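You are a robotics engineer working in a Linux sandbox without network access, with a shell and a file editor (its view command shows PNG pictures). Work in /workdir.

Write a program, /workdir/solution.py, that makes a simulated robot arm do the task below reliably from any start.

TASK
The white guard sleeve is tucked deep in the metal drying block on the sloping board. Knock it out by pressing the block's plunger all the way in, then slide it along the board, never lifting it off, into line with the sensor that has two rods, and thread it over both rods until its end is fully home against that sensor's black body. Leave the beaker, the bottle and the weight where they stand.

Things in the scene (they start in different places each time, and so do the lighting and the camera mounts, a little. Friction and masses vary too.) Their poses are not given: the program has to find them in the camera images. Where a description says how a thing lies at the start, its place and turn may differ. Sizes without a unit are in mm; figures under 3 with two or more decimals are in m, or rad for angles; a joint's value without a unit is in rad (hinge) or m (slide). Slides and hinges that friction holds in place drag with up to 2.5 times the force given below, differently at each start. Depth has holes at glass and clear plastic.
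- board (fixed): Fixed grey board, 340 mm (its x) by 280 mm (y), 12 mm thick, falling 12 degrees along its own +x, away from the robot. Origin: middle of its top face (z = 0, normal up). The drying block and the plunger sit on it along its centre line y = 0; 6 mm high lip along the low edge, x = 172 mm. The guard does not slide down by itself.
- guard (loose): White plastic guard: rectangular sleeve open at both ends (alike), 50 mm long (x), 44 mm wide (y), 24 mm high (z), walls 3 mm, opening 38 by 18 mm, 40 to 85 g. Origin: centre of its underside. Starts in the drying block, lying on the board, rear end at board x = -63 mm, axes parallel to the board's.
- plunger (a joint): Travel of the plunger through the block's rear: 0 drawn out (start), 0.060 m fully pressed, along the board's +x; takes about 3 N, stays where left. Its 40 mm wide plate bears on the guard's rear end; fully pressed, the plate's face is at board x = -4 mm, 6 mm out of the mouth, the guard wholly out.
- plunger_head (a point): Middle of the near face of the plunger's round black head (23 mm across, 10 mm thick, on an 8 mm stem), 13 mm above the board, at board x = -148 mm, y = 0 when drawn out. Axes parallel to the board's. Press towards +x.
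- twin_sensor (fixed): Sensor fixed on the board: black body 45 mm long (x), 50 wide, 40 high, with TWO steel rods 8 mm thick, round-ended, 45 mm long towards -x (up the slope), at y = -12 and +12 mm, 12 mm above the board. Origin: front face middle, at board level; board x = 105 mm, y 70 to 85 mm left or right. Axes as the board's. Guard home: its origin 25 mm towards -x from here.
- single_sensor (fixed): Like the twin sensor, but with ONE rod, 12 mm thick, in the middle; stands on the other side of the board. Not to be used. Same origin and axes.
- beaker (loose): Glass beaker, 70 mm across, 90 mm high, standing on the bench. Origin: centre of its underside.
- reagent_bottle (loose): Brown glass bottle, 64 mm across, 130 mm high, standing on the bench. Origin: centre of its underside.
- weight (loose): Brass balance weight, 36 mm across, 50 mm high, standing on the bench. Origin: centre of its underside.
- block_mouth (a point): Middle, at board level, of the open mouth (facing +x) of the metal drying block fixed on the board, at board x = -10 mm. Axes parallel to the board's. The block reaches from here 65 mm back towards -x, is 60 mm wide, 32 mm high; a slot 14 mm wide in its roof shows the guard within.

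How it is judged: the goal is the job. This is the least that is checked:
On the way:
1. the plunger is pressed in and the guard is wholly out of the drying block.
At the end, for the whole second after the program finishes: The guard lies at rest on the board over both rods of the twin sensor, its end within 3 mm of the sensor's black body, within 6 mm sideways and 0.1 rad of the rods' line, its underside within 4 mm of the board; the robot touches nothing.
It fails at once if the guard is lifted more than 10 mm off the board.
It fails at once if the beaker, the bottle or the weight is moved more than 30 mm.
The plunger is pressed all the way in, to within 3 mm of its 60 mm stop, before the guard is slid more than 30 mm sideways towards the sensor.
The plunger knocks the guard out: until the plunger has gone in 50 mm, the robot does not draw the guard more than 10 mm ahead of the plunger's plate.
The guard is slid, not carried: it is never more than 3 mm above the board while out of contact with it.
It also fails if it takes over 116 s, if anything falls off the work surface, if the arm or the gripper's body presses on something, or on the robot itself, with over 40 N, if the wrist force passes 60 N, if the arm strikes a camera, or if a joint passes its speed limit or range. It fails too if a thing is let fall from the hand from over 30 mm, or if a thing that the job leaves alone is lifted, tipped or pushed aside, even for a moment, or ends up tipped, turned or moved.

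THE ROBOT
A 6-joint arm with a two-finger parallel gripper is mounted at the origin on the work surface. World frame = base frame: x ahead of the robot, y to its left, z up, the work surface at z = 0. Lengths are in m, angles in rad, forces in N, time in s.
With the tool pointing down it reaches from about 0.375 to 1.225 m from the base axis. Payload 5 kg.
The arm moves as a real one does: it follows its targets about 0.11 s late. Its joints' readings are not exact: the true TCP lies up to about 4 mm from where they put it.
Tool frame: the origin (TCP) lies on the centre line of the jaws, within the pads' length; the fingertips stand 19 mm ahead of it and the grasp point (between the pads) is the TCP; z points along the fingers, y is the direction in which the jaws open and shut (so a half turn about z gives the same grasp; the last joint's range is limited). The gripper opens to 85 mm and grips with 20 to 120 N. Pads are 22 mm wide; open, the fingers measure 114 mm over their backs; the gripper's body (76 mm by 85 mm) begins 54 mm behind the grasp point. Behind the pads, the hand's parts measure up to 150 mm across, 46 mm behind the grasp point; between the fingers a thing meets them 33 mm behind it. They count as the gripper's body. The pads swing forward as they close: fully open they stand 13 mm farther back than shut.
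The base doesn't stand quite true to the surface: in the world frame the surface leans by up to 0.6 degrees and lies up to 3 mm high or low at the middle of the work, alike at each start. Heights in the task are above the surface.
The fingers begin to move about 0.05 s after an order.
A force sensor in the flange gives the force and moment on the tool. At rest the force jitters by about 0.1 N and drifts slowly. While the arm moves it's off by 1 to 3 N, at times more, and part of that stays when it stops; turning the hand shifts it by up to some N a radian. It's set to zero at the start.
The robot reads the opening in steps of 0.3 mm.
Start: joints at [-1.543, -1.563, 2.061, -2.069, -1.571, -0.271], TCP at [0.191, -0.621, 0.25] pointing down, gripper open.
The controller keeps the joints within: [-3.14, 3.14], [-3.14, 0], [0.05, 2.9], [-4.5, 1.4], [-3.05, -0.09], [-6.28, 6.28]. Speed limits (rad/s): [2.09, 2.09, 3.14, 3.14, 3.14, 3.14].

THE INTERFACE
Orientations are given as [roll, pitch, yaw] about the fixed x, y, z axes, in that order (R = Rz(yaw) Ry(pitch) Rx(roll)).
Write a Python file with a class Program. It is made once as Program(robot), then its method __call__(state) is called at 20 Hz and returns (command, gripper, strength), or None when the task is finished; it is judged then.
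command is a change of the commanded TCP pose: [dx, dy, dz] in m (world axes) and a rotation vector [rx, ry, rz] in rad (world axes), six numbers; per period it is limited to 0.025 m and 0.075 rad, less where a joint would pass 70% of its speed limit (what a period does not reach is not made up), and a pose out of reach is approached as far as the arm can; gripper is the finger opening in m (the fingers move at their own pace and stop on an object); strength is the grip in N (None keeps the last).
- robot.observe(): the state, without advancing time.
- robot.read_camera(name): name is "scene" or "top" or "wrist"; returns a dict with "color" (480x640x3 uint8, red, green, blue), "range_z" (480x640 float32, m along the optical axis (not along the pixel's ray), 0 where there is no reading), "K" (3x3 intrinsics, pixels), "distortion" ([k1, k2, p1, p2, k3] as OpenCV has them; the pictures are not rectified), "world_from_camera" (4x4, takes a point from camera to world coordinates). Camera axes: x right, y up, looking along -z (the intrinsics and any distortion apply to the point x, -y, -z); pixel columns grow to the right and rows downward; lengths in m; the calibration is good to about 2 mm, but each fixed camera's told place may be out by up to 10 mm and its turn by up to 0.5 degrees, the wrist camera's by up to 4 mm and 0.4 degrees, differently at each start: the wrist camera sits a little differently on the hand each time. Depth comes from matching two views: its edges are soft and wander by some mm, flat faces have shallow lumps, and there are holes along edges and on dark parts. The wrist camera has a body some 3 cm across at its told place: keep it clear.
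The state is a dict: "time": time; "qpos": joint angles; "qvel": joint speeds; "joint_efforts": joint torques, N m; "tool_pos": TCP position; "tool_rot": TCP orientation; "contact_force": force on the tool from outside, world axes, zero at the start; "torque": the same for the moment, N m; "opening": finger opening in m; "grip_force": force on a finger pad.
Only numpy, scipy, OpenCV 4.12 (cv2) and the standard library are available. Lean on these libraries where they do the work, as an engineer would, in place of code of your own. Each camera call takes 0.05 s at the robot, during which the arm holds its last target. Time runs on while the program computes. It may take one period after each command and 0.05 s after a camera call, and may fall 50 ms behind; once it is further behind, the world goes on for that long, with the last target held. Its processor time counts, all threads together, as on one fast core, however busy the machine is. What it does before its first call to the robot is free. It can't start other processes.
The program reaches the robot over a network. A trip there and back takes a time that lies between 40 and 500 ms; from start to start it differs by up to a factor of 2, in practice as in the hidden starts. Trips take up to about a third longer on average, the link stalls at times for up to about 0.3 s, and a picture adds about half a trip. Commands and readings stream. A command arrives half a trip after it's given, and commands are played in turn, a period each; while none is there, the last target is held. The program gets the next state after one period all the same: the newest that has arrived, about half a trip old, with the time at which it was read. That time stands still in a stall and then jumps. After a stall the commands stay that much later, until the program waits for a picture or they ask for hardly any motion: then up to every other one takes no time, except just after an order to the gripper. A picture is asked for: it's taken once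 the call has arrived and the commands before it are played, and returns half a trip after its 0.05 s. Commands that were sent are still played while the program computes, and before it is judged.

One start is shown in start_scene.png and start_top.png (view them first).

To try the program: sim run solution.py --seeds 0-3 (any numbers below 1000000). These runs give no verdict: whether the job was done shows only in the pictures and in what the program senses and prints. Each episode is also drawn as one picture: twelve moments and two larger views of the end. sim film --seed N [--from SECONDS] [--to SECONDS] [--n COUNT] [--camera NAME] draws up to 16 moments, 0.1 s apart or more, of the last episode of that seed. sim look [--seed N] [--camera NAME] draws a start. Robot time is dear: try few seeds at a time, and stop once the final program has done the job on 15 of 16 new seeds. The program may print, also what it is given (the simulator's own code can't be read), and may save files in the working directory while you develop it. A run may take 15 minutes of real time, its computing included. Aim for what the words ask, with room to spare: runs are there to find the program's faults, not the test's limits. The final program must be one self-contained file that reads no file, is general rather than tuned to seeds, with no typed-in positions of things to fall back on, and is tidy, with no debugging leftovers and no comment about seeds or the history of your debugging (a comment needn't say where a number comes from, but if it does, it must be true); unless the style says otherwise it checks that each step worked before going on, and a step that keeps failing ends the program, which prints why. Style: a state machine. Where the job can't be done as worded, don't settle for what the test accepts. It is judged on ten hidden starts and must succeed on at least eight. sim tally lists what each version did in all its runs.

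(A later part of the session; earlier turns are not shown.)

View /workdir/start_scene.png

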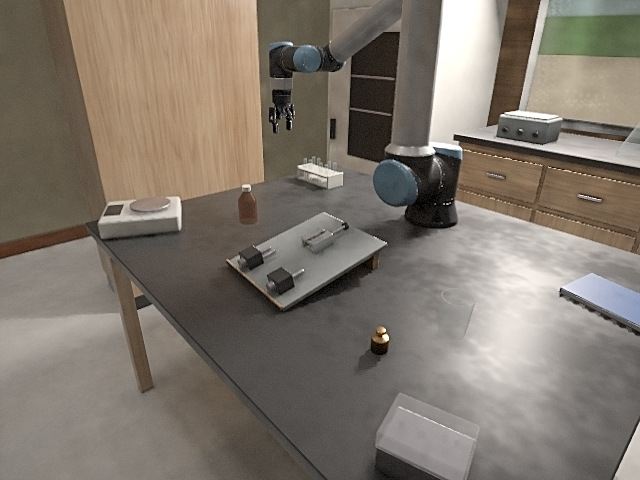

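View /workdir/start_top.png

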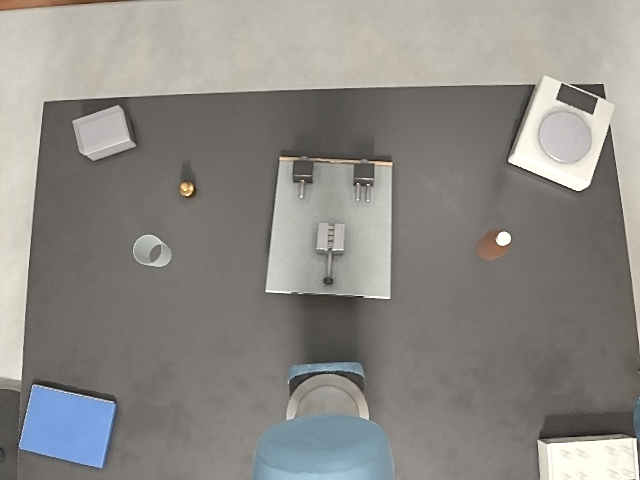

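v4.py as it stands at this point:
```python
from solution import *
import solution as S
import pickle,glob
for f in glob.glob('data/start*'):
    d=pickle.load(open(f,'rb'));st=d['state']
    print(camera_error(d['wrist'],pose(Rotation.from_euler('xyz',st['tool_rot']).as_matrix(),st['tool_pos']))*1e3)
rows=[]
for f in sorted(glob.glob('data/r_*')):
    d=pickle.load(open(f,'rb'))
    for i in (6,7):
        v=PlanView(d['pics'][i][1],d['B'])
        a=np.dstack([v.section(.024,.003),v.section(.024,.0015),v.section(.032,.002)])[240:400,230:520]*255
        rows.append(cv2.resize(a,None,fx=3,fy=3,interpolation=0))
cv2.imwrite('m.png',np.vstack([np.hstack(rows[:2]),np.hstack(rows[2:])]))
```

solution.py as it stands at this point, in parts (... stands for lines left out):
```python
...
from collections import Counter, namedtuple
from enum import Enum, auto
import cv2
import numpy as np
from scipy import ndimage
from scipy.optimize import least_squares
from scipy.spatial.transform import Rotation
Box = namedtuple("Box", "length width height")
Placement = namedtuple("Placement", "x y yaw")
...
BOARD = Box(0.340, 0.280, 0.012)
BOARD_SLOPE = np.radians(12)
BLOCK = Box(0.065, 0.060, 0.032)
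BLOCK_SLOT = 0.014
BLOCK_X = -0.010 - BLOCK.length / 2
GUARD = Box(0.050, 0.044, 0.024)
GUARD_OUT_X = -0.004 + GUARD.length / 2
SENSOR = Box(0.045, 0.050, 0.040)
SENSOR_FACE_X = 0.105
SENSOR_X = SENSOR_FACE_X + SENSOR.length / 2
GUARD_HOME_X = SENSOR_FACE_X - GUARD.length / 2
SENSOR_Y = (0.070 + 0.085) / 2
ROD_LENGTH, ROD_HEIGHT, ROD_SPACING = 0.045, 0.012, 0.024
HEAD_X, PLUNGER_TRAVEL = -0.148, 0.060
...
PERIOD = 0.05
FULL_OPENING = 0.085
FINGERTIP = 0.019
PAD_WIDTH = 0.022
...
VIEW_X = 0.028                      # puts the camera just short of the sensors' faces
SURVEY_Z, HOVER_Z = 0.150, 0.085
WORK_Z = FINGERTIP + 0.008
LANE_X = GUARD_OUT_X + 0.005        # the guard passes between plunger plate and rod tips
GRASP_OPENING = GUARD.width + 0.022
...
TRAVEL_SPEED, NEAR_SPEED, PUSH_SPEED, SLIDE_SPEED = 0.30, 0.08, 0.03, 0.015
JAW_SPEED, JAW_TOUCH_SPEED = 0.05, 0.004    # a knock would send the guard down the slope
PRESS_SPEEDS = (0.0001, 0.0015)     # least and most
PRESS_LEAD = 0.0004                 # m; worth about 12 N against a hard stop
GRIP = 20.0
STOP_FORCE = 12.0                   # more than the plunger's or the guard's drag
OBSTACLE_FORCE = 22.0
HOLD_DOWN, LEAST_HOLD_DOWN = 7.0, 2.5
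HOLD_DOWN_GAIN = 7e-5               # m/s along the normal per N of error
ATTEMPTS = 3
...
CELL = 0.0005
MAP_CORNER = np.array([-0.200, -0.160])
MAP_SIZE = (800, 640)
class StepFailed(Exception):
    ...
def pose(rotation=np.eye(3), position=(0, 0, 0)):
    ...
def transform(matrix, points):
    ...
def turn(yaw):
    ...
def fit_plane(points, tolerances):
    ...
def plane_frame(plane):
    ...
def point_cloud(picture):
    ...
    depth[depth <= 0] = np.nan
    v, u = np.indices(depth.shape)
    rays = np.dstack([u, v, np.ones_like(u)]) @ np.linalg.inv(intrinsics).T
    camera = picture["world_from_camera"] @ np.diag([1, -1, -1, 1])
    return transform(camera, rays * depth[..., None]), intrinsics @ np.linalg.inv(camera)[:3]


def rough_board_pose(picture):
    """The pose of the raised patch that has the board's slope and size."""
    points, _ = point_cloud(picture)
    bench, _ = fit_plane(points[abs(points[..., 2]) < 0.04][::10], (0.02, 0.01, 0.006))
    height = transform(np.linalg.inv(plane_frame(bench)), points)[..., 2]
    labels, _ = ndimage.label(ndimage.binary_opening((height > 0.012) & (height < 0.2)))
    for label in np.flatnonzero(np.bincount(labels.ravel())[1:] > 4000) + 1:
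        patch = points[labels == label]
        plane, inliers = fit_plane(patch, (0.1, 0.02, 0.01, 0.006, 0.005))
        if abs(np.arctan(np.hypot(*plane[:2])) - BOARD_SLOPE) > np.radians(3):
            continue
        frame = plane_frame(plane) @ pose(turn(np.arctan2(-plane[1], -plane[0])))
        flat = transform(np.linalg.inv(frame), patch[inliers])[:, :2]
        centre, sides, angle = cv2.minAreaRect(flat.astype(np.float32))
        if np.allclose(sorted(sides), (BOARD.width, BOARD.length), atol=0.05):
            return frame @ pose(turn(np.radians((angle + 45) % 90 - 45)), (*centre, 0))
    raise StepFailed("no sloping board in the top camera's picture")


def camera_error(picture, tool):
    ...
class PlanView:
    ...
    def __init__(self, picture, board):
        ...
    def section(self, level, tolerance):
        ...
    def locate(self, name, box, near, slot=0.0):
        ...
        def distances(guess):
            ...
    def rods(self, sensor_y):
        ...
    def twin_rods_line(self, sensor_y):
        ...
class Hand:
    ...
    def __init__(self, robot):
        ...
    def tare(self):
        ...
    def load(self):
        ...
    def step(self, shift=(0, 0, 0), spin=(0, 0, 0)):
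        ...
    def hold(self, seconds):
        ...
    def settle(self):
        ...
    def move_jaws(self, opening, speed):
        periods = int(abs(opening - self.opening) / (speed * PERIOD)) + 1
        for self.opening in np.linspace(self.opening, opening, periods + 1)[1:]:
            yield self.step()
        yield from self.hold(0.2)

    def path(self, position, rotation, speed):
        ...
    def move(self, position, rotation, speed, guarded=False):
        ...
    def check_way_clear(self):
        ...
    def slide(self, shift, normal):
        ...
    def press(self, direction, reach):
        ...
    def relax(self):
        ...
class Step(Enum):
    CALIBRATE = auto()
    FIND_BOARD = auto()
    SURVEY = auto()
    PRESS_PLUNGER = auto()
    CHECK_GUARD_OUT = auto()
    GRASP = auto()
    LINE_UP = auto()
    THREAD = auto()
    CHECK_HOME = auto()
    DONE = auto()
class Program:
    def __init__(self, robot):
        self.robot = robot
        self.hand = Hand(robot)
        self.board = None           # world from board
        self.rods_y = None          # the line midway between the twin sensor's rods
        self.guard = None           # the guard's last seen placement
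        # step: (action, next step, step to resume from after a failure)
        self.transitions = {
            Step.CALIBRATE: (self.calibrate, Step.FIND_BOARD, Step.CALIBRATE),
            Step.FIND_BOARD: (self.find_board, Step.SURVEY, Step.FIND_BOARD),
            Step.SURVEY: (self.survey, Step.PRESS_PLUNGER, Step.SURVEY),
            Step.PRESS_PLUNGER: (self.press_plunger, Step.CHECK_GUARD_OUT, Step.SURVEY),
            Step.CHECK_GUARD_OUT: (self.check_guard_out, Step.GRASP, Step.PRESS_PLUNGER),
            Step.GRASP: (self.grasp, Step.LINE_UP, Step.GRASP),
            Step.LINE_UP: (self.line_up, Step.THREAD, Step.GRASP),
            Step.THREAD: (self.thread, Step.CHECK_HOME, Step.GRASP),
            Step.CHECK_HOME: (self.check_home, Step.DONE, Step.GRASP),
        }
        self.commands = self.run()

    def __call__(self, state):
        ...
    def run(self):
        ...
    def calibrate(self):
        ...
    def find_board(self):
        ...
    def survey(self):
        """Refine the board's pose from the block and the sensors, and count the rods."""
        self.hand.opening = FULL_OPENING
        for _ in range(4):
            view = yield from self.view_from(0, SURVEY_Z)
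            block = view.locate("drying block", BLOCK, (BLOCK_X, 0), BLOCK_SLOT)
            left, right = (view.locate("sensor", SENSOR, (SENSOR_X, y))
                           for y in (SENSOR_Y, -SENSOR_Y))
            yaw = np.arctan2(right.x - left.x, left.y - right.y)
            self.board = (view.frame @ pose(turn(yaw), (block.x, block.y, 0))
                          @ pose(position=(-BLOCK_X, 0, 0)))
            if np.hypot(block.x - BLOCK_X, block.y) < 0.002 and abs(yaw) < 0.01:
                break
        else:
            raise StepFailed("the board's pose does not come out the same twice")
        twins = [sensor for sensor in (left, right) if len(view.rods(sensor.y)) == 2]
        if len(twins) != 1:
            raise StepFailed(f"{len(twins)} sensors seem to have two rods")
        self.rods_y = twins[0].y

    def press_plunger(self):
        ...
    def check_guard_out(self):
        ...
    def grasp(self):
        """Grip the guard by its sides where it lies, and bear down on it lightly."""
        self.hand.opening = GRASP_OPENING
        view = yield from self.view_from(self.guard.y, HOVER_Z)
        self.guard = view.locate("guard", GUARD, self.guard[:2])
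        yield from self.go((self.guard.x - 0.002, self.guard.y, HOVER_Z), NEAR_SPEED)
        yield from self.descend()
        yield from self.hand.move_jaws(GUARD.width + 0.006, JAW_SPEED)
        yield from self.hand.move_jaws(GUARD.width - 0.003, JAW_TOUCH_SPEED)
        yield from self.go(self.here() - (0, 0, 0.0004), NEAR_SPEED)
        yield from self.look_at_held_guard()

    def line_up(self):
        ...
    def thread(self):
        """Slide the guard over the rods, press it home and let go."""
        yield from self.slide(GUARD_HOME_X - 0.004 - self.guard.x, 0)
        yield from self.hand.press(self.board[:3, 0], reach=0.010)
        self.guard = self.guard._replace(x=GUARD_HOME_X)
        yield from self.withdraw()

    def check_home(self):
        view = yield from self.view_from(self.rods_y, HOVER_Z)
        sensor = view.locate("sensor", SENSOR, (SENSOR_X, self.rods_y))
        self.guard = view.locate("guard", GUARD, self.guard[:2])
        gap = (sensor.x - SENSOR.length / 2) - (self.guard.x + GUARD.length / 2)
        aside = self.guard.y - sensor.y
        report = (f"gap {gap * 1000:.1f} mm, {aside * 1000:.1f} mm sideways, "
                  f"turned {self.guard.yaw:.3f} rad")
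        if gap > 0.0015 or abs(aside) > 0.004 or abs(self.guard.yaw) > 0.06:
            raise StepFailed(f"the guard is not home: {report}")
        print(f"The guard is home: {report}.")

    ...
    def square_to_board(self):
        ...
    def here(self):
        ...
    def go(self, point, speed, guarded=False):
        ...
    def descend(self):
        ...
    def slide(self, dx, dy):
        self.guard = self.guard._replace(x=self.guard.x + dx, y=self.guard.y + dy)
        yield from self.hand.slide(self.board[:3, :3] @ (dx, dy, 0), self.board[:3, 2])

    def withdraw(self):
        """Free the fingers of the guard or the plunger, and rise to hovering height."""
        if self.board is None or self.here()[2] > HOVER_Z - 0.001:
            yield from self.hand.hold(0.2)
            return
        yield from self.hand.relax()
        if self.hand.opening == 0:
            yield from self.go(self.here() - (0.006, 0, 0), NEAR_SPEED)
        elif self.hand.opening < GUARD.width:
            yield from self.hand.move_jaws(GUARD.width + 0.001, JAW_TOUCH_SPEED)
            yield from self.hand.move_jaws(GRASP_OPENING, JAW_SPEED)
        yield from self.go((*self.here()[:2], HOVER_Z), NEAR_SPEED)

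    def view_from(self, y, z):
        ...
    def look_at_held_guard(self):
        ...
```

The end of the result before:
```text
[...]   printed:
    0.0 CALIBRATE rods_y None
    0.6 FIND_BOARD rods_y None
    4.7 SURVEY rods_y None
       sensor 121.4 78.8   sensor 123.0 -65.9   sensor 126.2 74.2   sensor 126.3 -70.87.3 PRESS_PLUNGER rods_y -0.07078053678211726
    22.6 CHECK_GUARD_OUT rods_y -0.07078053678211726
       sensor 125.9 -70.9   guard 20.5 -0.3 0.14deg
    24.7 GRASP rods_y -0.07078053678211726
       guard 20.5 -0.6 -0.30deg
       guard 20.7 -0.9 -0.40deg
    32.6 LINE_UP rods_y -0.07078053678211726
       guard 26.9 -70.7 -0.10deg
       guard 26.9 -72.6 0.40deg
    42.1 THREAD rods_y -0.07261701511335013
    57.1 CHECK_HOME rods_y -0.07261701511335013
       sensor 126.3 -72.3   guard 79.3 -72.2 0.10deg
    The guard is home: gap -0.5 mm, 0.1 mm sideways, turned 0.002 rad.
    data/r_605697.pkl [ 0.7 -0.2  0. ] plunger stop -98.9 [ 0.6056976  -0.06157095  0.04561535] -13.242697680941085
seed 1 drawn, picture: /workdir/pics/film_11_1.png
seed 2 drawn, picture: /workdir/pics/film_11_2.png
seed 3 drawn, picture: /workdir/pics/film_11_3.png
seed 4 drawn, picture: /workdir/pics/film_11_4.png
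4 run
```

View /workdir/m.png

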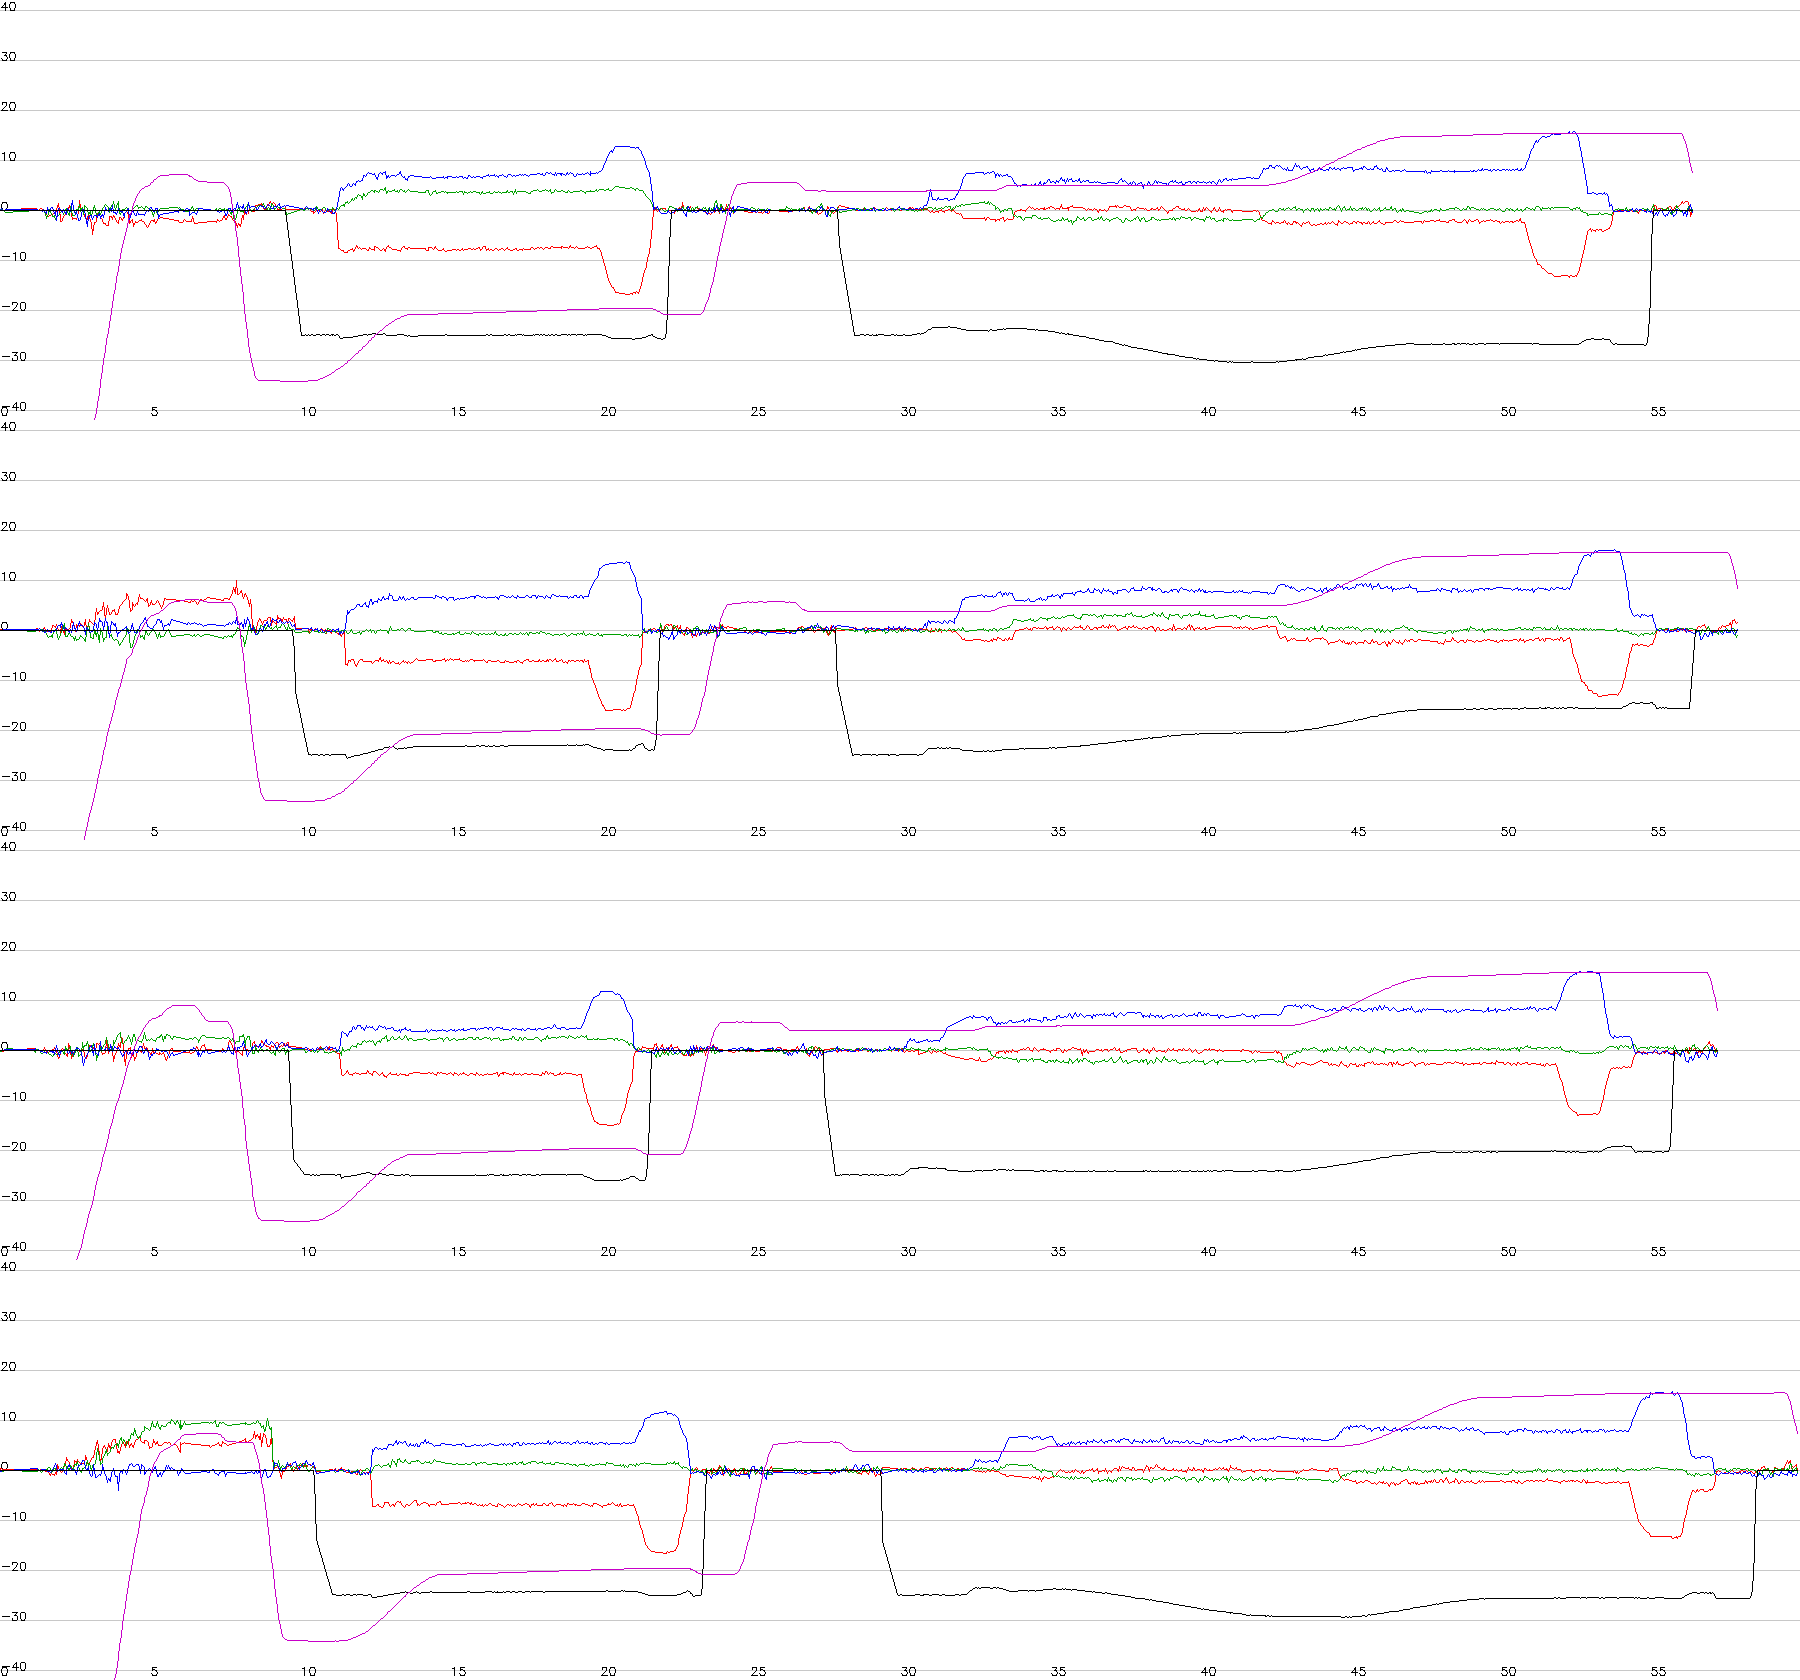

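```bash
cd /workdir; python3 - <<'E'
s=open('solution.py').read()
def rep(a,b):
    global s
    assert s.count(a)==1,a
    s=s.replace(a,b)
rep('''        self.guard = self.guard._replace(x=self.guard.x + dx, y=self.guard.y + dy)
''','')
rep('''        self.guard = self.guard._replace(x=GUARD_HOME_X)
''','')
rep('''        elif self.hand.opening < GUARD.width:
''','''        elif self.hand.opening < GUARD.width:
            self.guard = Placement(*self.here()[:2], yaw=0.0)
''')
rep('''        self.guard = view.locate("guard", GUARD, self.guard[:2])
        if abs(self.guard.x - self.here''','''        self.guard = view.locate("guard", GUARD, self.here()[:2])
        if abs(self.guard.x - self.here''')
rep("# the guard's last seen placement","# where the guard was last seen or let go")
rep('''        for self.opening in np.linspace(self.opening, opening, periods + 1)[1:]:
''','''        for value in np.linspace(self.opening, opening, periods + 1)[1:]:
            self.opening = value
''')
rep('''    for label in np.flatnonzero(np.bincount(labels.ravel())[1:] > 4000) + 1:
        patch = points[labels == label]
        plane, inliers = fit_plane(patch, (0.1, 0.02, 0.01, 0.006, 0.005))
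''','''    for label in labels_by_size(labels)[:4]:
        patch = labels == label
        plane, inliers = fit_plane(points[patch], (0.1, 0.02, 0.01, 0.006, 0.005))
''')
rep('''        flat = transform(np.linalg.inv(frame), patch[inliers])[:, :2]
''','''        patch[patch] = inliers
        pieces, _ = ndimage.label(patch)
        flat = transform(np.linalg.inv(frame), points[pieces == labels_by_size(pieces)[0]])[:, :2]
''')
rep('''def rough_board_pose(''','''def labels_by_size(labels):
    return np.argsort(-np.bincount(labels.ravel())[1:]) + 1


def rough_board_pose(''')
rep('''        self.rods_y = twins[0].y
''','''        self.rods_y = twins[0].y
''')
open('solution.py','w').write(s)
E
python3 -c "
from solution import *
import pickle,glob
for f in glob.glob('data/start*'):
    B=rough_board_pose(pickle.load(open(f,'rb'))['top']);print(B[:3,3],np.degrees(np.arctan2(B[1,0],B[0,0])))"
cat solution.py dbg_tail.py > dbg.py; cat >> dbg.py <<'E'
_press=Hand.press; N=[0]
def press(self,d,reach):
    N[0]+=1
    if N[0] in (1,3): yield from self.settle(); return
    yield from _press(self,d,reach)
Hand.press=press
E
sim run dbg.py --seeds 5; cat solution.py
```

```text
[ 0.5769831  -0.14476642  0.05556715] 2.2804053335373777
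[ 5.86359120e-01 -2.29435171e-04  3.77532336e-02] 14.964316513111521
[ 0.602441   -0.01743298  0.05298248] -12.390749503234973
seed 5: ran (93.02 s, 1.68 s of it while the program computed)
  peaks (forces smoothed over 0.04 s; joint_speed as a share of its limit): {'wrist_N': 20.01, 'joint_speed': 0.28}
  printed:
    0.0 CALIBRATE rods_y None
    0.7 FIND_BOARD rods_y None
    5.1 SURVEY rods_y None
       sensor 119.2 78.9   sensor 118.1 -78.0   sensor 125.7 74.8   sensor 125.9 -82.17.7 PRESS_PLUNGER rods_y 0.0748202133704129
    17.1 CHECK_GUARD_OUT rods_y 0.0748202133704129
       sensor 125.9 73.8   guard 15.3 0.0 -0.43deg
    CHECK_GUARD_OUT failed: the guard is 4.2 mm short of fully out
    19.6 PRESS_PLUNGER rods_y 0.0748202133704129
    33.9 CHECK_GUARD_OUT rods_y 0.0748202133704129
       sensor 126.0 73.9   guard 20.2 -0.2 -0.34deg
    35.8 GRASP rods_y 0.0748202133704129
       guard 20.2 -0.3 0.01deg
       guard 20.3 -0.5 -0.66deg
    43.4 LINE_UP rods_y 0.0748202133704129
       guard 27.3 74.9 0.11deg
    52.2 THREAD rods_y 0.07512494055240533
    61.9 CHECK_HOME rods_y 0.07512494055240533
       sensor 125.1 75.2   guard 74.8 74.9 -0.15deg
    CHECK_HOME failed: the guard is not home: gap 2.8 mm, -0.3 mm sideways, turned -0.003 rad
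    63.3 GRASP rods_y 0.07512494055240533
       guard 74.8 74.6 0.31deg
       guard 75.2 74.1 0.29deg
    71.0 LINE_UP rods_y 0.07512494055240533
       guard 27.3 75.4 0.07deg
    77.1 THREAD rods_y 0.07508353783231084
    90.3 CHECK_HOME rods_y 0.07508353783231084
       sensor 125.0 75.1   guard 78.1 75.4 -0.01deg
    The guard is home: gap -0.6 mm, 0.3 mm sideways, turned -0.000 rad.
    data/r_606834.pkl [2.7 0.8 0. ] plunger stop -99.4 [0.60683455 0.05016297 0.0474563 ] -7.109451855342697
seed 5 drawn, picture: /workdir/pics/film_12_5.png
1 run
"""Knock the guard out of the drying block and thread it over the twin sensor's rods.

The top camera finds the board roughly; everything finer is measured in the wrist
camera's depth, as outlines at known heights above the board. The hand stays square
to the board throughout, jaws across the slope. Positions are in metres and, unless
named otherwise, in the board's frame: x down the slope, z along its normal.
"""
from collections import Counter, namedtuple
from enum import Enum, auto

import cv2
import numpy as np
from scipy import ndimage
from scipy.optimize import least_squares
from scipy.spatial.transform import Rotation

Box = namedtuple("Box", "length width height")
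Placement = namedtuple("Placement", "x y yaw")

# The parts, from the task description.
BOARD = Box(0.340, 0.280, 0.012)
BOARD_SLOPE = np.radians(12)
BLOCK = Box(0.065, 0.060, 0.032)
BLOCK_SLOT = 0.014
BLOCK_X = -0.010 - BLOCK.length / 2
GUARD = Box(0.050, 0.044, 0.024)
GUARD_OUT_X = -0.004 + GUARD.length / 2
SENSOR = Box(0.045, 0.050, 0.040)
SENSOR_FACE_X = 0.105
SENSOR_X = SENSOR_FACE_X + SENSOR.length / 2
GUARD_HOME_X = SENSOR_FACE_X - GUARD.length / 2
SENSOR_Y = (0.070 + 0.085) / 2
ROD_LENGTH, ROD_HEIGHT, ROD_SPACING = 0.045, 0.012, 0.024
HEAD_X, PLUNGER_TRAVEL = -0.148, 0.060

# The robot.
PERIOD = 0.05
FULL_OPENING = 0.085
FINGERTIP = 0.019
PAD_WIDTH = 0.022

# Where the TCP works.
VIEW_X = 0.028                      # puts the camera just short of the sensors' faces
SURVEY_Z, HOVER_Z = 0.150, 0.085
WORK_Z = FINGERTIP + 0.008
LANE_X = GUARD_OUT_X + 0.005        # the guard passes between plunger plate and rod tips
GRASP_OPENING = GUARD.width + 0.022

# Speeds (m/s) and forces (N).
TRAVEL_SPEED, NEAR_SPEED, PUSH_SPEED, SLIDE_SPEED = 0.30, 0.08, 0.03, 0.015
JAW_SPEED, JAW_TOUCH_SPEED = 0.05, 0.004    # a knock would send the guard down the slope
PRESS_SPEEDS = (0.0001, 0.0015)     # least and most
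PRESS_LEAD = 0.0004                 # m; worth about 12 N against a hard stop
GRIP = 20.0
STOP_FORCE = 12.0                   # more than the plunger's or the guard's drag
OBSTACLE_FORCE = 22.0
HOLD_DOWN, LEAST_HOLD_DOWN = 7.0, 2.5
HOLD_DOWN_GAIN = 7e-5               # m/s along the normal per N of error
ATTEMPTS = 3

# Plan views of the board: cell size and the corner of the mapped area.
CELL = 0.0005
MAP_CORNER = np.array([-0.200, -0.160])
MAP_SIZE = (800, 640)


class StepFailed(Exception):
    """A step's check did not pass; the message says why."""


# ---------------------------------------------------------------- geometry

def pose(rotation=np.eye(3), position=(0, 0, 0)):
    matrix = np.eye(4)
    matrix[:3, :3], matrix[:3, 3] = rotation, position
    return matrix


def transform(matrix, points):
    return np.asarray(points) @ matrix[:3, :3].T + matrix[:3, 3]


def turn(yaw):
    return Rotation.from_euler("z", yaw).as_matrix()


def fit_plane(points, tolerances):
    """Fit z = a x + b y + c, dropping outliers in stages. Returns (a, b, c), inliers."""
    design = np.c_[points[:, :2], np.ones(len(points))]
    inliers = abs(points[:, 2] - np.median(points[:, 2])) < tolerances[0]
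    for tolerance in tolerances[1:]:
        if inliers.sum() < 200:
            raise StepFailed("too few depth readings on a flat surface")
        plane = np.linalg.lstsq(design[inliers], points[inliers, 2], rcond=None)[0]
        inliers = abs(design @ plane - points[:, 2]) < tolerance
    return plane, inliers


def plane_frame(plane):
    """The frame that lies in a fitted plane, turned as little as possible."""
    tilt, _ = Rotation.align_vectors([[-plane[0], -plane[1], 1]], [[0, 0, 1]])
    return pose(tilt.as_matrix(), (0, 0, plane[2]))


# -------------------------------------------------------------- perception

def point_cloud(picture):
    """World points (NaN without a reading) for each pixel of the undistorted picture,
    and the 3x4 matrix that projects world points into it."""
    intrinsics = np.asarray(picture["K"], float)
    rows, columns = picture["range_z"].shape
    maps = cv2.initUndistortRectifyMap(intrinsics, np.asarray(picture["distortion"], float),
                                       None, intrinsics, (columns, rows), cv2.CV_32FC1)
    depth = cv2.remap(picture["range_z"], *maps, cv2.INTER_NEAREST)
    depth[depth <= 0] = np.nan
    v, u = np.indices(depth.shape)
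    rays = np.dstack([u, v, np.ones_like(u)]) @ np.linalg.inv(intrinsics).T
    camera = picture["world_from_camera"] @ np.diag([1, -1, -1, 1])
    return transform(camera, rays * depth[..., None]), intrinsics @ np.linalg.inv(camera)[:3]


def labels_by_size(labels):
    return np.argsort(-np.bincount(labels.ravel())[1:]) + 1


def rough_board_pose(picture):
    """The pose of the raised patch that has the board's slope and size."""
    points, _ = point_cloud(picture)
    bench, _ = fit_plane(points[abs(points[..., 2]) < 0.04][::10], (0.02, 0.01, 0.006))
    height = transform(np.linalg.inv(plane_frame(bench)), points)[..., 2]
    labels, _ = ndimage.label(ndimage.binary_opening((height > 0.012) & (height < 0.2)))
    for label in labels_by_size(labels)[:4]:
        patch = labels == label
        plane, inliers = fit_plane(points[patch], (0.1, 0.02, 0.01, 0.006, 0.005))
        if abs(np.arctan(np.hypot(*plane[:2])) - BOARD_SLOPE) > np.radians(3):
            continue
        frame = plane_frame(plane) @ pose(turn(np.arctan2(-plane[1], -plane[0])))
        patch[patch] = inliers
        pieces, _ = ndimage.label(patch)
        flat = transform(np.linalg.inv(frame), points[pieces == labels_by_size(pieces)[0]])[:, :2]
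        centre, sides, angle = cv2.minAreaRect(flat.astype(np.float32))
        if np.allclose(sorted(sides), (BOARD.width, BOARD.length), atol=0.05):
            return frame @ pose(turn(np.radians((angle + 45) % 90 - 45)), (*centre, 0))
    raise StepFailed("no sloping board in the top camera's picture")


def camera_error(picture, tool):
    """How far off, in tool axes, the wrist camera sees the pads of the fully open fingers."""
    points = transform(np.linalg.inv(tool), point_cloud(picture)[0]).reshape(-1, 3)
    x, y, _ = points[(abs(points - (0, 0, -0.012)) < (0.02, 0.06, 0.012)).all(axis=1)].T
    inner_faces = [y[(abs(x) < 0.005) & (abs(y - side * FULL_OPENING / 2) < 0.008)]
                   for side in (-1, 1)]
    if min(map(len, inner_faces)) < 30:
        raise StepFailed("the wrist camera does not see both finger pads")
    middle = np.mean([np.median(face) for face in inner_faces])
    edges = x[(x > 0) & (abs(abs(y - middle) - FULL_OPENING / 2 - 0.0035) < 0.0015)]
    error = np.array([np.median(edges) - PAD_WIDTH / 2, middle, 0])
    if not np.linalg.norm(error) < 0.008:
        raise StepFailed("the finger pads are not where the wrist camera should see them")
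    return error


class PlanView:
    """A wrist picture as heights above the board.

    `frame` is the given board pose, laid into the board's face as this picture shows it.
    """

    def __init__(self, picture, board):
        points, projection = point_cloud(picture)
        local = transform(np.linalg.inv(board), points[::3, ::3])
        near = (abs(local) < (BOARD.length / 2, BOARD.width / 2, 0.025)).all(axis=-1)
        if not near.any():
            raise StepFailed("the wrist camera does not see the board")
        plane, _ = fit_plane(local[near], (0.008, 0.004, 0.002, 0.002))
        self.frame = board @ plane_frame(plane)
        self.height = transform(np.linalg.inv(self.frame), points)[..., 2]
        self.projection = projection @ self.frame

    def section(self, level, tolerance):
        """Plan map of what the camera sees at about `level` above the board."""
        seen = (abs(self.height - level) < tolerance).astype(np.uint8) * 255
        cell_to_board = np.array([[CELL, 0, MAP_CORNER[0]], [0, CELL, MAP_CORNER[1]],
                                  [0, 0, level], [0, 0, 1]])
        plan = cv2.warpPerspective(cv2.medianBlur(seen, 5), self.projection @ cell_to_board,
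                                   MAP_SIZE, flags=cv2.INTER_LINEAR | cv2.WARP_INVERSE_MAP)
        return (plan > 127).astype(np.uint8)

    def locate(self, name, box, near, slot=0.0):
        """Placement of the box whose top lies about `near`; a slot along its top is bridged."""
        plan = cv2.morphologyEx(self.section(box.height, 0.003), cv2.MORPH_OPEN,
                                np.ones((9, 9), np.uint8))
        bridge = np.ones((2 * round(slot / CELL) + 1, 1), np.uint8)
        plan = cv2.morphologyEx(plan, cv2.MORPH_CLOSE, bridge)
        contours, _ = cv2.findContours(plan, cv2.RETR_EXTERNAL, cv2.CHAIN_APPROX_NONE)
        outlines = [contour[:, 0] * CELL + MAP_CORNER for contour in contours
                    if cv2.contourArea(contour) * CELL ** 2 > 0.6 * box.length * box.width]
        outline = min(outlines, key=lambda o: np.linalg.norm(o.mean(axis=0) - near), default=None)
        if outline is None or np.linalg.norm(outline.mean(axis=0) - near) > 0.045:
            raise StepFailed(f"the {name} is not in view")

        def distances(guess):
            x, y, yaw, margin = guess
            inside = abs((outline - (x, y)) @ turn(yaw)[:2, :2])
            return (inside - (box.length / 2, box.width / 2)).max(axis=1) + margin

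        fit = least_squares(distances, (*outline.mean(axis=0), 0, 0), loss="cauchy",
                            f_scale=0.0005, x_scale=(0.001, 0.001, 0.03, 0.001))
        if np.mean(abs(fit.fun) < 0.0015) < 0.7 or abs(fit.x[3]) > 0.0025:
            raise StepFailed(f"the outline seen does not fit the {name}")
        return Placement(*fit.x[:3])

    def rods(self, sensor_y):
        """The y of each rod that stands out of the sensor at `sensor_y`."""
        low = (SENSOR_FACE_X - ROD_LENGTH + 0.008, sensor_y - SENSOR.width / 2)
        high = (SENSOR_FACE_X - 0.012, sensor_y + SENSOR.width / 2)
        (x0, y0), (x1, y1) = np.round((np.array([low, high]) - MAP_CORNER) / CELL).astype(int)
        cover = self.section(ROD_HEIGHT + 0.002, 0.006)[y0:y1, x0:x1].mean(axis=1)
        labels, count = ndimage.label(cover > 0.4)
        return [(y0 + ndimage.center_of_mass(cover, labels, label)[0]) * CELL + MAP_CORNER[1]
                for label in range(1, count + 1) if np.sum(labels == label) * CELL > 0.003]

    def twin_rods_line(self, sensor_y):
        rods = self.rods(sensor_y)
        if len(rods) != 2 or abs(rods[1] - rods[0] - ROD_SPACING) > 0.003:
            raise StepFailed("the two rods are not in view")
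        return np.mean(rods)


# ------------------------------------------------------------------ motion

class Hand:
    """The commanded tool pose in the world, and motions that yield one command per period."""

    def __init__(self, robot):
        self.robot = robot
        self.state = robot.observe()
        self.position = np.array(self.state["tool_pos"], float)
        self.rotation = Rotation.from_euler("xyz", self.state["tool_rot"])
        self.opening = FULL_OPENING
        self.camera_error = np.zeros(3)
        self.tare()

    def tare(self):
        self.unloaded = np.array(self.state["contact_force"], float)

    @property
    def load(self):
        return self.state["contact_force"] - self.unloaded

    def step(self, shift=(0, 0, 0), spin=(0, 0, 0)):
        self.position = self.position + shift
        self.rotation = Rotation.from_rotvec(spin) * self.rotation
        return np.r_[shift, spin]

    def hold(self, seconds):
        for _ in range(round(seconds / PERIOD)):
            yield self.step()

    def settle(self):
        """Come to rest and return a wrist picture. A picture waits for all commands
        sent before it, so afterwards `state` is up to date whatever the network's delay."""
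        yield from self.hold(0.3)
        picture = self.robot.read_camera("wrist")
        self.state = self.robot.observe()
        correction = pose(position=-self.rotation.apply(self.camera_error))
        return {**picture, "world_from_camera": correction @ picture["world_from_camera"]}

    def move_jaws(self, opening, speed):
        periods = int(abs(opening - self.opening) / (speed * PERIOD)) + 1
        for value in np.linspace(self.opening, opening, periods + 1)[1:]:
            self.opening = value
            yield self.step()
        yield from self.hold(0.2)

    def path(self, position, rotation, speed):
        """The steps of a straight move that starts and ends gently; `speed` is its peak."""
        shift = position - self.position
        spin = (rotation * self.rotation.inv()).as_rotvec()
        seconds = max(1.5 * np.linalg.norm(shift) / speed, 1.5 * np.linalg.norm(spin), 0.4)
        phase = np.linspace(0, 1, int(seconds / PERIOD) + 2)
        shares = np.diff(3 * phase ** 2 - 2 * phase ** 3)
        return [(share * shift, share * spin) for share in shares]

    def move(self, position, rotation, speed, guarded=False):
        for shift, spin in self.path(position, rotation, speed):
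            if guarded:
                self.check_way_clear()
            yield self.step(shift, spin)

    def check_way_clear(self):
        if np.linalg.norm(self.load) > OBSTACLE_FORCE:
            raise StepFailed(f"the hand met an obstacle ({np.linalg.norm(self.load):.0f} N)")

    def slide(self, shift, normal):
        """Move by `shift` while keeping the gripped thing pressed lightly on the surface."""
        for part, _ in self.path(self.position + shift, self.rotation, SLIDE_SPEED):
            self.check_way_clear()
            excess = self.load @ normal - HOLD_DOWN
            yield self.step(part + normal * excess * HOLD_DOWN_GAIN * PERIOD)

    def press(self, direction, reach):
        """Creep along `direction` to a hard stop.

        Once the target has gained PRESS_LEAD on the measured position it hardly moves on,
        which keeps the force low however late the readings are."""
        yield from self.settle()
        start = self.position
        most_lead = (start - self.state["tool_pos"]) @ direction + PRESS_LEAD
        while -self.load @ direction < STOP_FORCE:
            if (self.position - start) @ direction > reach:
                raise StepFailed("pressed on without meeting a stop")
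            room = most_lead - (self.position - self.state["tool_pos"]) @ direction
            yield self.step(direction * PERIOD * np.clip(room / PERIOD, *PRESS_SPEEDS))

    def relax(self):
        """Bring the target back to where the arm is."""
        yield from self.settle()
        yield from self.move(np.array(self.state["tool_pos"]), self.rotation, NEAR_SPEED)


# ----------------------------------------------------------- state machine

class Step(Enum):
    CALIBRATE = auto()
    FIND_BOARD = auto()
    SURVEY = auto()
    PRESS_PLUNGER = auto()
    CHECK_GUARD_OUT = auto()
    GRASP = auto()
    LINE_UP = auto()
    THREAD = auto()
    CHECK_HOME = auto()
    DONE = auto()


class Program:
    def __init__(self, robot):
        self.robot = robot
        self.hand = Hand(robot)
        self.board = None           # world from board
        self.rods_y = None          # the line midway between the twin sensor's rods
        self.guard = None           # where the guard was last seen or let go
        # step: (action, next step, step to resume from after a failure)
        self.transitions = {
            Step.CALIBRATE: (self.calibrate, Step.FIND_BOARD, Step.CALIBRATE),
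            Step.FIND_BOARD: (self.find_board, Step.SURVEY, Step.FIND_BOARD),
            Step.SURVEY: (self.survey, Step.PRESS_PLUNGER, Step.SURVEY),
            Step.PRESS_PLUNGER: (self.press_plunger, Step.CHECK_GUARD_OUT, Step.SURVEY),
            Step.CHECK_GUARD_OUT: (self.check_guard_out, Step.GRASP, Step.PRESS_PLUNGER),
            Step.GRASP: (self.grasp, Step.LINE_UP, Step.GRASP),
            Step.LINE_UP: (self.line_up, Step.THREAD, Step.GRASP),
            Step.THREAD: (self.thread, Step.CHECK_HOME, Step.GRASP),
            Step.CHECK_HOME: (self.check_home, Step.DONE, Step.GRASP),
        }
        self.commands = self.run()

    def __call__(self, state):
        self.hand.state = state
        command = next(self.commands, None)
        return None if command is None else (command, self.hand.opening, GRIP)

    def run(self):
        step, failures = Step.CALIBRATE, Counter()
        while step is not Step.DONE:
            action, on_success, on_failure = self.transitions[step]
            try:
                yield from action()
                step = on_success
            except StepFailed as reason:
                failures[step] += 1
                print(f"{step.name} failed: {reason}")
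                yield from self.withdraw()
                if failures[step] == ATTEMPTS:
                    print(f"Giving up: {step.name} failed {ATTEMPTS} times.")
                    return
                step = on_failure

    # Steps. Each raises StepFailed unless it has checked that it worked.

    def calibrate(self):
        """Correct the wrist camera's told place by its view of the open fingers."""
        picture = yield from self.hand.settle()
        tool = pose(self.hand.rotation.as_matrix(), self.hand.position)
        self.hand.camera_error = camera_error(picture, tool)

    def find_board(self):
        """Find the board from above, and go over it without coming down."""
        self.board = rough_board_pose(self.robot.read_camera("top"))
        above = transform(self.board, (VIEW_X, 0, SURVEY_Z))
        above[2] = max(above[2], self.hand.position[2])
        yield from self.hand.move(above, self.square_to_board(), TRAVEL_SPEED)

    def survey(self):
        """Refine the board's pose from the block and the sensors, and count the rods."""
        self.hand.opening = FULL_OPENING
        for _ in range(4):
            view = yield from self.view_from(0, SURVEY_Z)
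            block = view.locate("drying block", BLOCK, (BLOCK_X, 0), BLOCK_SLOT)
            left, right = (view.locate("sensor", SENSOR, (SENSOR_X, y))
                           for y in (SENSOR_Y, -SENSOR_Y))
            yaw = np.arctan2(right.x - left.x, left.y - right.y)
            self.board = (view.frame @ pose(turn(yaw), (block.x, block.y, 0))
                          @ pose(position=(-BLOCK_X, 0, 0)))
            if np.hypot(block.x - BLOCK_X, block.y) < 0.002 and abs(yaw) < 0.01:
                break
        else:
            raise StepFailed("the board's pose does not come out the same twice")
        twins = [sensor for sensor in (left, right) if len(view.rods(sensor.y)) == 2]
        if len(twins) != 1:
            raise StepFailed(f"{len(twins)} sensors seem to have two rods")
        self.rods_y = twins[0].y

    def press_plunger(self):
        """Push the plunger's head to its stop with the edge of the shut fingers."""
        touch_x = HEAD_X - PAD_WIDTH / 2
        stop_x = touch_x + PLUNGER_TRAVEL
        self.hand.opening = 0.0
        yield from self.go((touch_x - 0.012, 0, HOVER_Z), TRAVEL_SPEED)
        yield from self.descend()
        yield from self.go((stop_x - 0.005, 0, WORK_Z), PUSH_SPEED, guarded=True)
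        yield from self.hand.press(self.board[:3, 0], reach=0.012)
        yield from self.withdraw()

    def check_guard_out(self):
        """The plate leaves the guard where it has pushed it, which shows the plunger's travel."""
        self.hand.opening = GRASP_OPENING
        view = yield from self.view_from(0, HOVER_Z)
        sensor = view.locate("sensor", SENSOR, (SENSOR_X, self.rods_y))
        self.guard = view.locate("guard", GUARD, (GUARD_OUT_X, 0))
        short = (sensor.x - self.guard.x) - (SENSOR_X - GUARD_OUT_X)
        if short > 0.002:
            raise StepFailed(f"the guard is {short * 1000:.1f} mm short of fully out")

    def grasp(self):
        """Grip the guard by its sides where it lies, and bear down on it lightly."""
        self.hand.opening = GRASP_OPENING
        view = yield from self.view_from(self.guard.y, HOVER_Z)
        self.guard = view.locate("guard", GUARD, self.guard[:2])
        yield from self.go((self.guard.x - 0.002, self.guard.y, HOVER_Z), NEAR_SPEED)
        yield from self.descend()
        yield from self.hand.move_jaws(GUARD.width + 0.006, JAW_SPEED)
        yield from self.hand.move_jaws(GUARD.width - 0.003, JAW_TOUCH_SPEED)
        yield from self.go(self.here() - (0, 0, 0.0004), NEAR_SPEED)
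        yield from self.look_at_held_guard()

    def line_up(self):
        """Slide the guard clear of the plate, then sideways until it faces the rods."""
        yield from self.slide(LANE_X - self.guard.x, 0)
        for _ in range(4):
            yield from self.slide(0, self.rods_y - self.guard.y)
            view = yield from self.look_at_held_guard()
            self.rods_y = view.twin_rods_line(self.rods_y)
            if abs(self.guard.yaw) > 0.05:
                raise StepFailed(f"the guard is turned by {self.guard.yaw:.2f} rad")
            if abs(self.rods_y - self.guard.y) < 0.0007:
                return
        raise StepFailed("the guard does not come into line with the rods")

    def thread(self):
        """Slide the guard over the rods, press it home and let go."""
        yield from self.slide(GUARD_HOME_X - 0.004 - self.guard.x, 0)
        yield from self.hand.press(self.board[:3, 0], reach=0.010)
        yield from self.withdraw()

    def check_home(self):
        view = yield from self.view_from(self.rods_y, HOVER_Z)
        sensor = view.locate("sensor", SENSOR, (SENSOR_X, self.rods_y))
        self.guard = view.locate("guard", GUARD, self.guard[:2])
        gap = (sensor.x - SENSOR.length / 2) - (self.guard.x + GUARD.length / 2)
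        aside = self.guard.y - sensor.y
        report = (f"gap {gap * 1000:.1f} mm, {aside * 1000:.1f} mm sideways, "
                  f"turned {self.guard.yaw:.3f} rad")
        if gap > 0.0015 or abs(aside) > 0.004 or abs(self.guard.yaw) > 0.06:
            raise StepFailed(f"the guard is not home: {report}")
        print(f"The guard is home: {report}.")

    # Motions and looks that the steps share.

    def square_to_board(self):
        """Fingers along the board's normal, the camera on the downhill side."""
        return Rotation.from_matrix(self.board[:3, :3] @ np.diag([1, -1, -1]))

    def here(self):
        return transform(np.linalg.inv(self.board), self.hand.position)

    def go(self, point, speed, guarded=False):
        yield from self.hand.move(transform(self.board, point), self.square_to_board(),
                                  speed, guarded)

    def descend(self):
        """Come straight down to working height, and zero the force there."""
        self.hand.tare()
        yield from self.go((*self.here()[:2], WORK_Z), NEAR_SPEED, guarded=True)
        yield from self.hand.settle()
        if np.linalg.norm(self.hand.state["tool_pos"] - self.hand.position) > 0.0003:
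            raise StepFailed("the fingers came down on something")
        self.hand.tare()

    def slide(self, dx, dy):
        yield from self.hand.slide(self.board[:3, :3] @ (dx, dy, 0), self.board[:3, 2])

    def withdraw(self):
        """Free the fingers of the guard or the plunger, and rise to hovering height."""
        if self.board is None or self.here()[2] > HOVER_Z - 0.001:
            yield from self.hand.hold(0.2)
            return
        yield from self.hand.relax()
        if self.hand.opening == 0:
            yield from self.go(self.here() - (0.006, 0, 0), NEAR_SPEED)
        elif self.hand.opening < GUARD.width:
            self.guard = Placement(*self.here()[:2], yaw=0.0)
            yield from self.hand.move_jaws(GUARD.width + 0.001, JAW_TOUCH_SPEED)
            yield from self.hand.move_jaws(GRASP_OPENING, JAW_SPEED)
        yield from self.go((*self.here()[:2], HOVER_Z), NEAR_SPEED)

    def view_from(self, y, z):
        yield from self.go((VIEW_X, y, z), TRAVEL_SPEED / 2)
        return PlanView((yield from self.hand.settle()), self.board)

    def look_at_held_guard(self):
        """Check that the guard is in the jaws and on the board, and see where it is."""
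        view = PlanView((yield from self.hand.settle()), self.board)
        opening = self.hand.state["opening"]
        if abs(opening - GUARD.width) > 0.002:
            raise StepFailed(f"the jaws stand at {opening * 1000:.1f} mm, not the guard's width")
        if self.hand.load @ self.board[:3, 2] < LEAST_HOLD_DOWN:
            raise StepFailed("the guard does not bear on the board")
        self.guard = view.locate("guard", GUARD, self.here()[:2])
        if abs(self.guard.x - self.here()[0]) > 0.010:
            raise StepFailed("the guard is not held by its middle")
        return view
```

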